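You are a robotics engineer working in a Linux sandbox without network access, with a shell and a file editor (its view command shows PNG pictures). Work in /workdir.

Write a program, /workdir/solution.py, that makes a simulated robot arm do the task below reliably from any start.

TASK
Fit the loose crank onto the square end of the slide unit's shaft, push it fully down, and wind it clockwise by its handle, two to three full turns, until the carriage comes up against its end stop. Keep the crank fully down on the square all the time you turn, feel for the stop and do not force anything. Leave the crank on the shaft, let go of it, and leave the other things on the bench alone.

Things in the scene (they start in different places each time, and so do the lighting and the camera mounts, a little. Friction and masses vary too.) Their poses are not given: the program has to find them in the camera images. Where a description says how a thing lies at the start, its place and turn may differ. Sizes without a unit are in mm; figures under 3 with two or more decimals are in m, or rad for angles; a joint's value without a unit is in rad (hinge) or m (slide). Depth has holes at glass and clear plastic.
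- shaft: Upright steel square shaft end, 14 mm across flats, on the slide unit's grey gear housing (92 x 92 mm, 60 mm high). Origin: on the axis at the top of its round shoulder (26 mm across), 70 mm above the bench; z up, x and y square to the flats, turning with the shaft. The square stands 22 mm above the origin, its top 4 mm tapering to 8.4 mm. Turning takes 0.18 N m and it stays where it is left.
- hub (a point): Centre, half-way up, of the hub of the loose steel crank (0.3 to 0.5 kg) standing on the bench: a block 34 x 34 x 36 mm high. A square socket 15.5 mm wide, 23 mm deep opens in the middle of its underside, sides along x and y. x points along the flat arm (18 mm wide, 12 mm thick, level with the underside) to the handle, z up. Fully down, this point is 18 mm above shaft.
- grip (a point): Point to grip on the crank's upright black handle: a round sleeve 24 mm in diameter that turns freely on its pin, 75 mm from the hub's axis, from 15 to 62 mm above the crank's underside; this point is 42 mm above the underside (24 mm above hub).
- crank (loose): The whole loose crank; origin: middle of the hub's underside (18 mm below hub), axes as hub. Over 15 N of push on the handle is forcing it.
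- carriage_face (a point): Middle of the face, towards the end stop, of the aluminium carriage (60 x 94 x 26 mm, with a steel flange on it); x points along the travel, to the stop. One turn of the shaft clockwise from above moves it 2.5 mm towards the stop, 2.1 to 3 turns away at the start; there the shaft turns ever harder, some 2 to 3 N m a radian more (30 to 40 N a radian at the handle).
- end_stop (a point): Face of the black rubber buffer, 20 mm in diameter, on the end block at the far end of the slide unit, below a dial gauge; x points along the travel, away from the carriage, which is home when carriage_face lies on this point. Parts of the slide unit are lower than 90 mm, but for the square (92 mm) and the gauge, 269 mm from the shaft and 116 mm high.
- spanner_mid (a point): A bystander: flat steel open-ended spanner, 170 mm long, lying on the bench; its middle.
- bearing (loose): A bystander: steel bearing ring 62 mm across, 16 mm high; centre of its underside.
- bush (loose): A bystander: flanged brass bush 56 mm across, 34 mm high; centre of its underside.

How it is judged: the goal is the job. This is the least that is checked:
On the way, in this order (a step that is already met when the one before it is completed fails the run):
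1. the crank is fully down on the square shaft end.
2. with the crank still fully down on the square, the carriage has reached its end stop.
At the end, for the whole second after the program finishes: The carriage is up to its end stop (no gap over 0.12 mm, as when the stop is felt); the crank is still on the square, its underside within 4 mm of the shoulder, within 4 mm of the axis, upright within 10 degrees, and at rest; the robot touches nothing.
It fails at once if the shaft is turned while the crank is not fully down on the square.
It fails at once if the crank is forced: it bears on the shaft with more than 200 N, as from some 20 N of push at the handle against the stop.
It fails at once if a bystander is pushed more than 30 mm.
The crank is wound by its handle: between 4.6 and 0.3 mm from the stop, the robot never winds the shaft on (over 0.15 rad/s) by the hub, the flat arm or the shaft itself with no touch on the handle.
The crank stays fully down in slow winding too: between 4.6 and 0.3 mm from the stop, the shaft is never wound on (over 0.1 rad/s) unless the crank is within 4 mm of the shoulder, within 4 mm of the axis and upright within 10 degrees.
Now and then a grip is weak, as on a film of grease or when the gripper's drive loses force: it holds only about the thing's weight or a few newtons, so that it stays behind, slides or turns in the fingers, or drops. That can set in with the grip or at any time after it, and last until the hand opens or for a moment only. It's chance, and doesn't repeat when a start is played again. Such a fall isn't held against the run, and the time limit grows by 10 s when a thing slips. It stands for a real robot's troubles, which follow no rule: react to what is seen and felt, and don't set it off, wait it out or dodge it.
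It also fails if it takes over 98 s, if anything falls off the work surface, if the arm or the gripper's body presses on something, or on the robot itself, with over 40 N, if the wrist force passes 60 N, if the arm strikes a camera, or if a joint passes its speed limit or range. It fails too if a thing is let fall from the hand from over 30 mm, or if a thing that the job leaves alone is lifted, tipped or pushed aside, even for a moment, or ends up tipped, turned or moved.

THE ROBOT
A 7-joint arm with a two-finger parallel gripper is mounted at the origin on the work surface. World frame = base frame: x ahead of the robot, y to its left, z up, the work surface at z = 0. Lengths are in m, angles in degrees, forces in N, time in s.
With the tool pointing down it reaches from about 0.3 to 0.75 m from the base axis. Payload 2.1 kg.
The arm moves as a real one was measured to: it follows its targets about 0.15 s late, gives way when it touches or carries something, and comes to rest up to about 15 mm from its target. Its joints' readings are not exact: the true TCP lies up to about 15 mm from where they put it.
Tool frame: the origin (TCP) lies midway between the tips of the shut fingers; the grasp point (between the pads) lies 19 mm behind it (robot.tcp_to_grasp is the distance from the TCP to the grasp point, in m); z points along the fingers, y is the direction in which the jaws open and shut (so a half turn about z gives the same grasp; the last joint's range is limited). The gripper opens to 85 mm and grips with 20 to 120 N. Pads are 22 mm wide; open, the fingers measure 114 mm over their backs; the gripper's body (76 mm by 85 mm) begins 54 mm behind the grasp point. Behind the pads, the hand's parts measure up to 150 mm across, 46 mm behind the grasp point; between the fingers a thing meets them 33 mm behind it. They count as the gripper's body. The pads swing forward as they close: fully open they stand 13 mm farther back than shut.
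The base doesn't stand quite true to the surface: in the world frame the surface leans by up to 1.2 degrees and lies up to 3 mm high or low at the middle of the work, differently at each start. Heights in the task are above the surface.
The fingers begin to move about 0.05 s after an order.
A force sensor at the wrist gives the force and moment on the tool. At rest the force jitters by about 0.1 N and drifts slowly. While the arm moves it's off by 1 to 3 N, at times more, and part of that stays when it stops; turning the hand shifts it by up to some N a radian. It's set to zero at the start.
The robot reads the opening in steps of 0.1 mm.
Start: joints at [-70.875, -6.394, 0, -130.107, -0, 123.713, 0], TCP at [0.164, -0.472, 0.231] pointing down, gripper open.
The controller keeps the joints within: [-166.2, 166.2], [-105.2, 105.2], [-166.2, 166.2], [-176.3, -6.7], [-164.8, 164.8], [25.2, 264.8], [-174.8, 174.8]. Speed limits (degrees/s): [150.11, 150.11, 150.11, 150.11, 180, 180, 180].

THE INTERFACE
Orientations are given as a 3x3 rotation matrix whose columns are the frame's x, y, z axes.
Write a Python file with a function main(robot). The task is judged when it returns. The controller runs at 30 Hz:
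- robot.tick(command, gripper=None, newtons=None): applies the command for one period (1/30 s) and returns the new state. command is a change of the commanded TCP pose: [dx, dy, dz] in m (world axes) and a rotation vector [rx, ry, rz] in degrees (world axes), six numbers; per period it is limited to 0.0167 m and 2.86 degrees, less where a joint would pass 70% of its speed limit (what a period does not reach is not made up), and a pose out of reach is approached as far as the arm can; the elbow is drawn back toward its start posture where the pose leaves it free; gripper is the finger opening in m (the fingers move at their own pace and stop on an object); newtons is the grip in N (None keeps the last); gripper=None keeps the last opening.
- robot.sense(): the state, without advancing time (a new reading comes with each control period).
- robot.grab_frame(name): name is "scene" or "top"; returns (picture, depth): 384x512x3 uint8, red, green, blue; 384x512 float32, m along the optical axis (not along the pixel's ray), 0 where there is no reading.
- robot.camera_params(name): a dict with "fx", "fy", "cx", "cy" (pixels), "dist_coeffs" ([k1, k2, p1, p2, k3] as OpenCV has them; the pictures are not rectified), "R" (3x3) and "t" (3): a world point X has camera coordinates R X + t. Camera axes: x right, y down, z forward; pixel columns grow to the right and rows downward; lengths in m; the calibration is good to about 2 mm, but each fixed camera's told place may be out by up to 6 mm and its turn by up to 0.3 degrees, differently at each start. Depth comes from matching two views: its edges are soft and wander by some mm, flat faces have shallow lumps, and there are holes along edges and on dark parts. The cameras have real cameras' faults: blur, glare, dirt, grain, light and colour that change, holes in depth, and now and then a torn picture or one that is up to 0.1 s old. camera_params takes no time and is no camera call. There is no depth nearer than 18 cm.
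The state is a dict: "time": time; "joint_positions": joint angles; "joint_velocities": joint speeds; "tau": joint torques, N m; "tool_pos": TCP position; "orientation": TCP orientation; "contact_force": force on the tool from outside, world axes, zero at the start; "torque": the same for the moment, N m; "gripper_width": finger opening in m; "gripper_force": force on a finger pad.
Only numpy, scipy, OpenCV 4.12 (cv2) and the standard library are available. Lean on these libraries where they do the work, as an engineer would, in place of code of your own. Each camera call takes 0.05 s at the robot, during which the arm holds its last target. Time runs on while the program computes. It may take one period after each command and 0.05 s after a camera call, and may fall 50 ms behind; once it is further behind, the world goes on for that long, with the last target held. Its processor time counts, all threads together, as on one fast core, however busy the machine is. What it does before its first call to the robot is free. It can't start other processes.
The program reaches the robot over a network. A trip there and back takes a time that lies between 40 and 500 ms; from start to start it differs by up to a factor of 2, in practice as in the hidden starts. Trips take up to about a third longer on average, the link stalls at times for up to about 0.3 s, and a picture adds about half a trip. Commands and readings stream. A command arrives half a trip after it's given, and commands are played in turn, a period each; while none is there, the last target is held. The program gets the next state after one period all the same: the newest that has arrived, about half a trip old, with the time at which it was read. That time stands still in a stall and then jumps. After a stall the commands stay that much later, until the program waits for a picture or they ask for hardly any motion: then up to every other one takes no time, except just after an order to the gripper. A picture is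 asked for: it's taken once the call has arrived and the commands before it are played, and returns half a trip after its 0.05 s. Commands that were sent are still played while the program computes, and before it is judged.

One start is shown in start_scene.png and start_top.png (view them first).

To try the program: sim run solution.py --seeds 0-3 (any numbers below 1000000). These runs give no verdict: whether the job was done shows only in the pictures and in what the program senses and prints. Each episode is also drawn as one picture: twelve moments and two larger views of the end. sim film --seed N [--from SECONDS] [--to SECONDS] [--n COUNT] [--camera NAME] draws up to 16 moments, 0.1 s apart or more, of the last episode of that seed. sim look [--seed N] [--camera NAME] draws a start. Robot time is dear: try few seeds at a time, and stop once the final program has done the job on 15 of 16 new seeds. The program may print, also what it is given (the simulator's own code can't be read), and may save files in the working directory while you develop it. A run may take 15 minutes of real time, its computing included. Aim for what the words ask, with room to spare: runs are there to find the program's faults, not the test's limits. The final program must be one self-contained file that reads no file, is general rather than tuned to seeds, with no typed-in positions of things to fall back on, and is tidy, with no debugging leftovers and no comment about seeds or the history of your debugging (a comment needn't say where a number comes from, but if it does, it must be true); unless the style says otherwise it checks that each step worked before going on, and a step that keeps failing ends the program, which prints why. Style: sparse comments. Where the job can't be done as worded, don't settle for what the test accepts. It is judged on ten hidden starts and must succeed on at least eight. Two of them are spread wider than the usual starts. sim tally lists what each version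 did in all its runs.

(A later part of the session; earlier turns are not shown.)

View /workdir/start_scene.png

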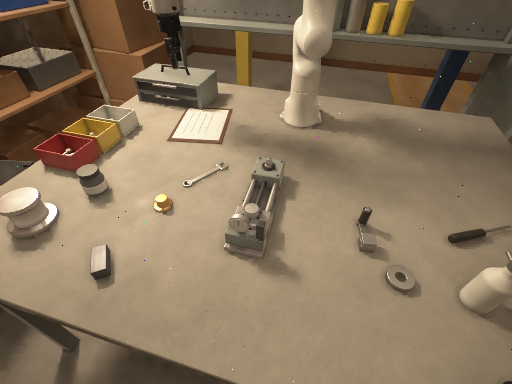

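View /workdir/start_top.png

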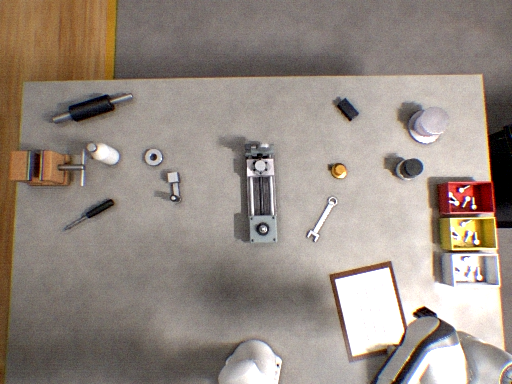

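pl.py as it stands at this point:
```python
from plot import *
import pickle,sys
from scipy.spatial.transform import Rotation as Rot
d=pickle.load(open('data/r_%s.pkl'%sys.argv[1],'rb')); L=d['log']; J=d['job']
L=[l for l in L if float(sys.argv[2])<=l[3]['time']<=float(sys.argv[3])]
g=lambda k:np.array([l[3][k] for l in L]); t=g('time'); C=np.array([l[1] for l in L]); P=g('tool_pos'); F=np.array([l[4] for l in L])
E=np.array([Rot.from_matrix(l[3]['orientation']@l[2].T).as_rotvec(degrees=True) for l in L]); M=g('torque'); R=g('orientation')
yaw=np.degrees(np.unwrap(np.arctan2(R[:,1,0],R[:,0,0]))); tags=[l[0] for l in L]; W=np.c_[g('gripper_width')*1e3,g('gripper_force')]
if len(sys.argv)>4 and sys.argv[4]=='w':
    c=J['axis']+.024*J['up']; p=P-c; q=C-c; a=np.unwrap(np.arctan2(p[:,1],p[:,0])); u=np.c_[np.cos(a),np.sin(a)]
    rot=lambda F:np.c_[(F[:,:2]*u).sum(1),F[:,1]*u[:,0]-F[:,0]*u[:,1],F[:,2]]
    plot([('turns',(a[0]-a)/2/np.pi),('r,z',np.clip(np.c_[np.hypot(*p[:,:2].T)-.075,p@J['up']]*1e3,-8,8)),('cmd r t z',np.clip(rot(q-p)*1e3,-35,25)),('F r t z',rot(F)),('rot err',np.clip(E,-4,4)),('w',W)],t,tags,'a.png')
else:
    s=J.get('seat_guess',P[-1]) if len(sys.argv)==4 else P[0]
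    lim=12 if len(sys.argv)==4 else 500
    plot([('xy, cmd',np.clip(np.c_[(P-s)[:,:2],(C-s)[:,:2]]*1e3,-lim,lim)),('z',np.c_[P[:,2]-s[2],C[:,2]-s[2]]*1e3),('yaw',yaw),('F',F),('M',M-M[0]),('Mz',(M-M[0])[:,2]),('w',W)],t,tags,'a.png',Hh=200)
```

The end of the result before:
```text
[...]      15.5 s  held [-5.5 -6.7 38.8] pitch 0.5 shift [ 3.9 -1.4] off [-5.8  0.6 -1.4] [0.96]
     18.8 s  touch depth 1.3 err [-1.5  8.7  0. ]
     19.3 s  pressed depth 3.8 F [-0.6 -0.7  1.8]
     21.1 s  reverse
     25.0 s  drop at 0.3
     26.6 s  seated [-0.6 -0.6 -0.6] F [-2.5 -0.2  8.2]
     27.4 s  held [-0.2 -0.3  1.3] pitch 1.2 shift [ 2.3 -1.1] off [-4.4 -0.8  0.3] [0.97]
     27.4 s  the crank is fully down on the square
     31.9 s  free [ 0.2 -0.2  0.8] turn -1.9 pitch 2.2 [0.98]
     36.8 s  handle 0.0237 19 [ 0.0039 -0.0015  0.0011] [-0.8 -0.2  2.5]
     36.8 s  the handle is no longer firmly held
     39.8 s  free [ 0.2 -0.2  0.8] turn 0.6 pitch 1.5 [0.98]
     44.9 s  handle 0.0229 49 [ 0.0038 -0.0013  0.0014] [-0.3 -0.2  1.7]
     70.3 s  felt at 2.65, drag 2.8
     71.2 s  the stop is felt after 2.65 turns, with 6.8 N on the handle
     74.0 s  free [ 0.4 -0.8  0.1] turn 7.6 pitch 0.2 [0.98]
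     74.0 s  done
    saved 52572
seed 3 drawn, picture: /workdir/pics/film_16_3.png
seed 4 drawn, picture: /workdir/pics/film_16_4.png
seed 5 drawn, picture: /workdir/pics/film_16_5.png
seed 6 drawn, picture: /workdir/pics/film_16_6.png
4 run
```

```bash
cd /workdir; python3 pl.py 29689 15 22; cp a.png b.png; python3 pl.py 52572 32 48 w; cp a.png c.png; python3 pl.py 34250 7 16 x; cp a.png d.png; python3 pl.py 29689 35 69 w
```

View /workdir/b.png

View /workdir/c.png

View /workdir/d.png

View /workdir/a.png

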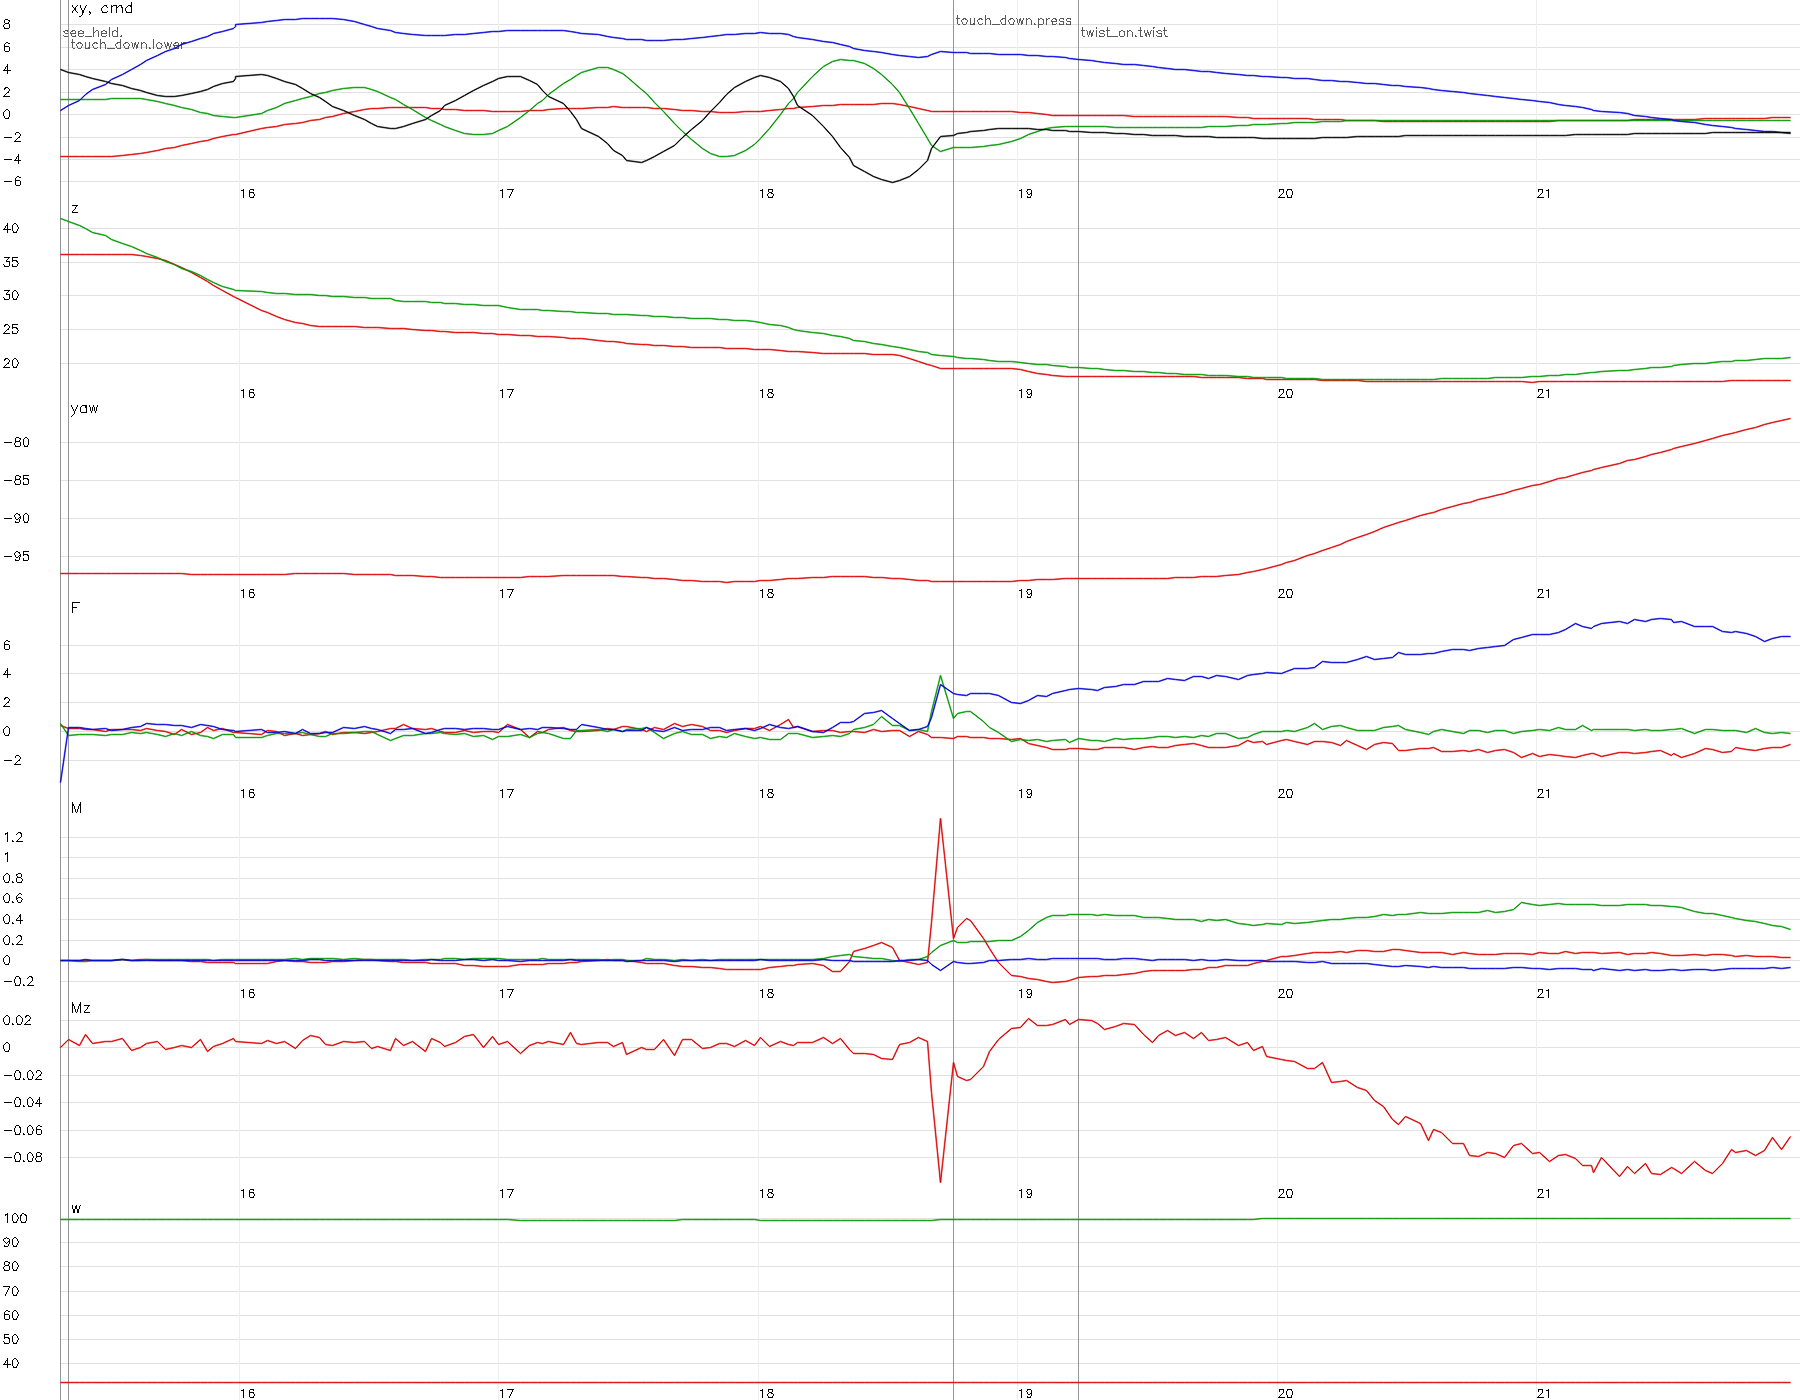

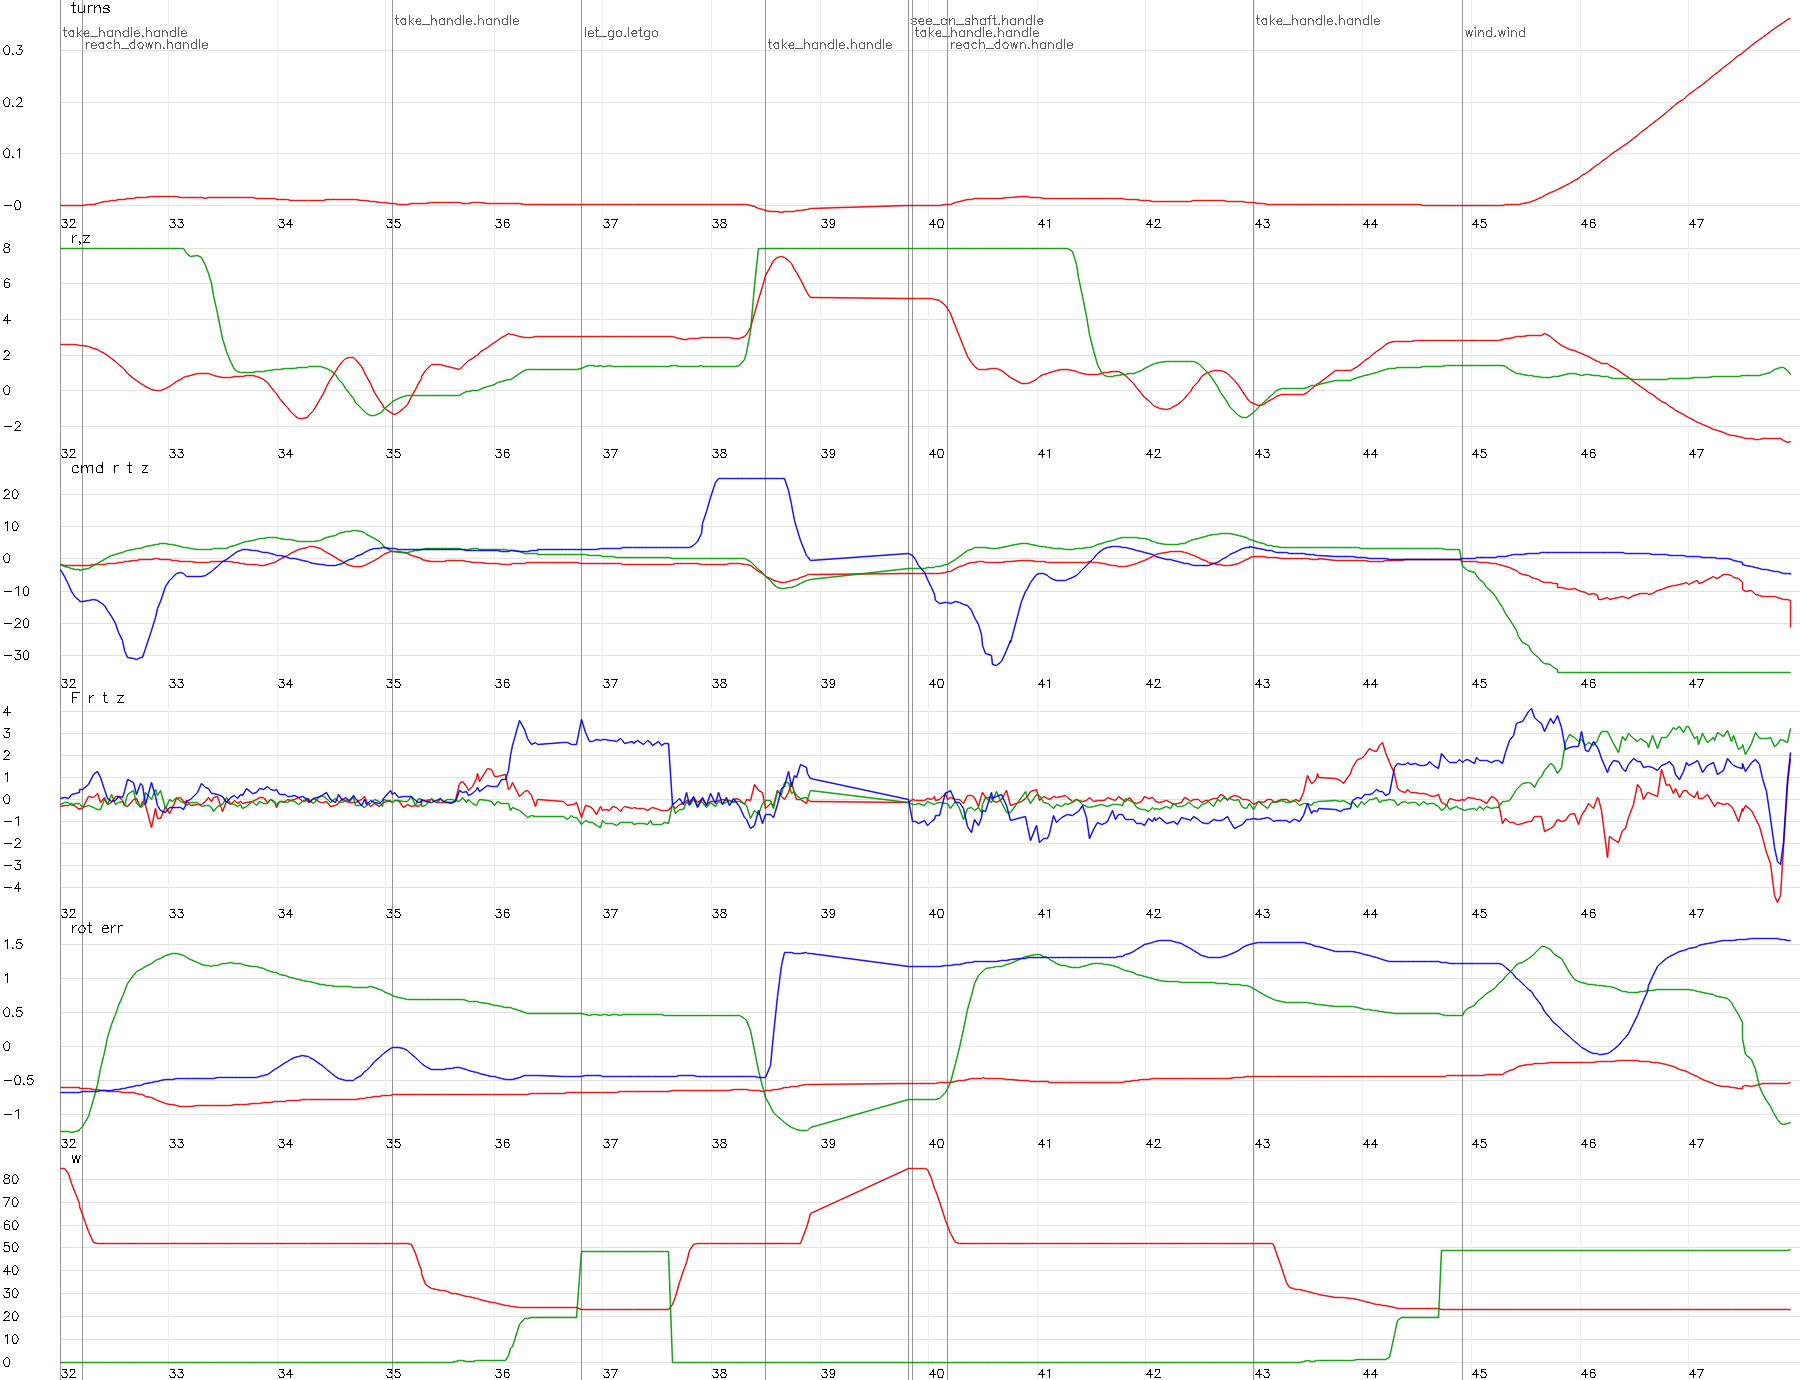

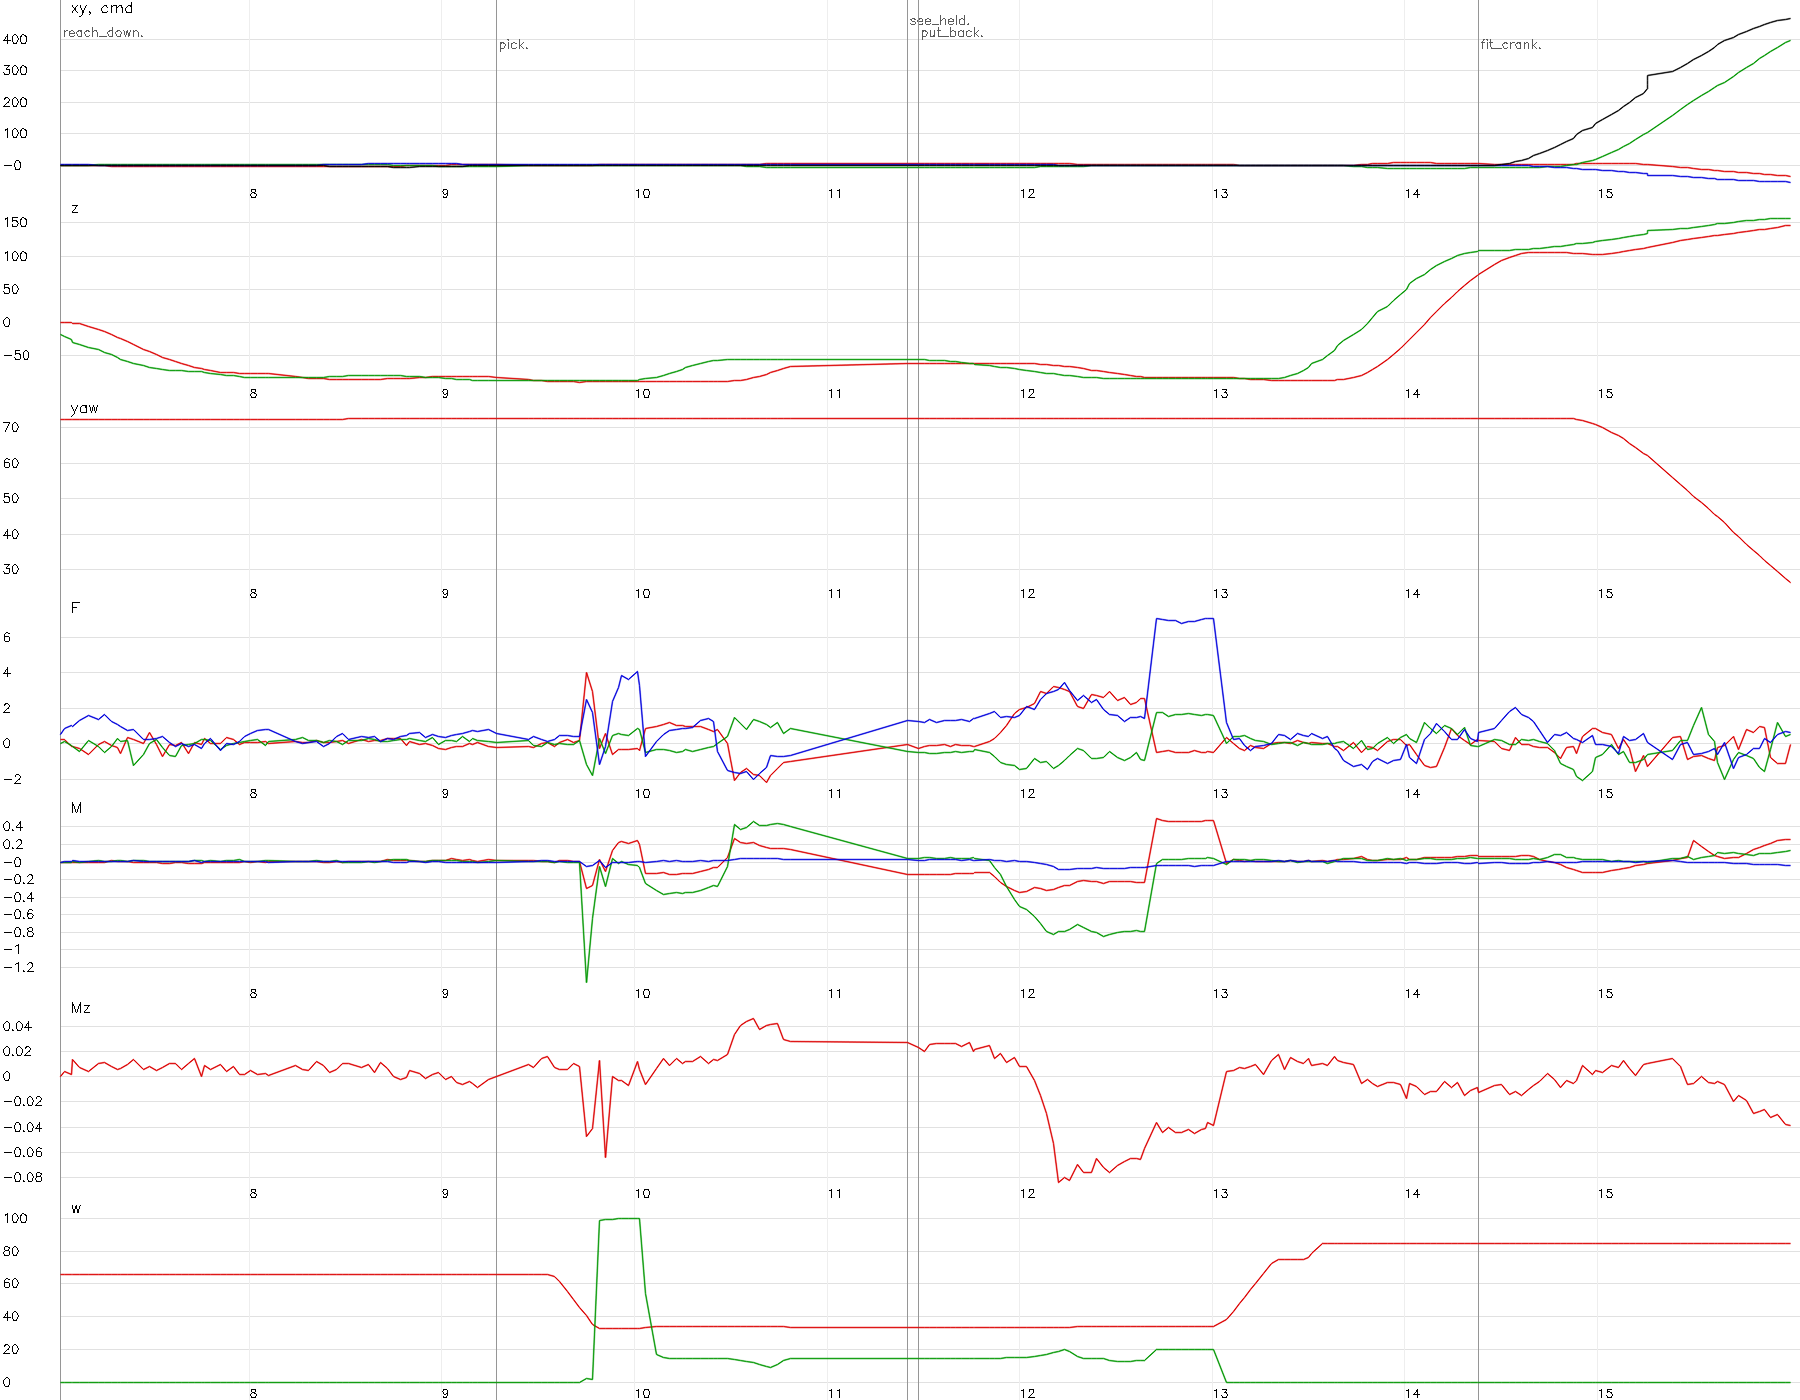

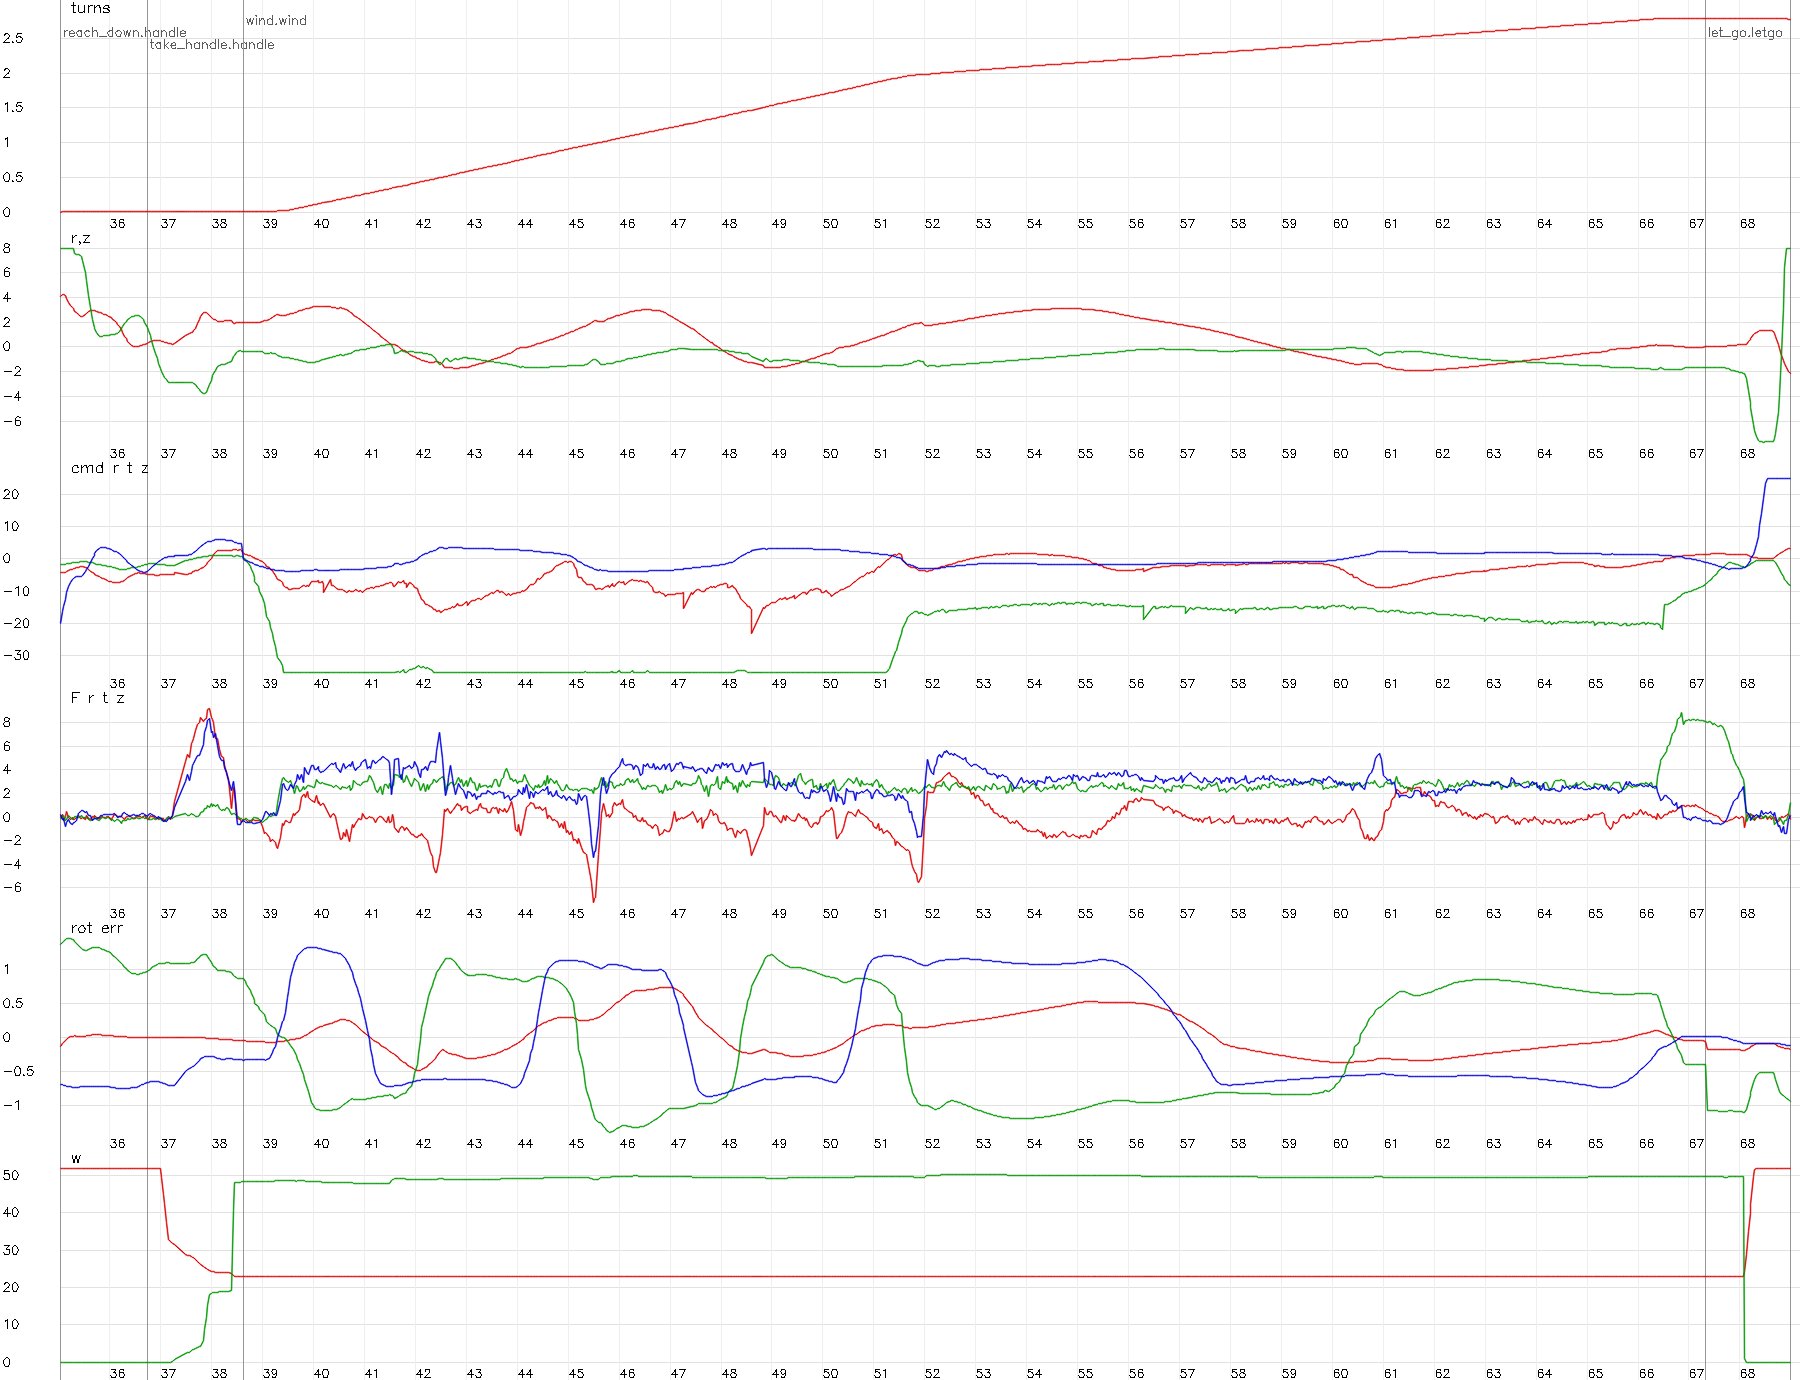

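```bash
cd /workdir; python3 pl.py 32485 17 23; cp a.png b.png; python3 pl.py 52572 18 27
```

View /workdir/b.png

View /workdir/a.png

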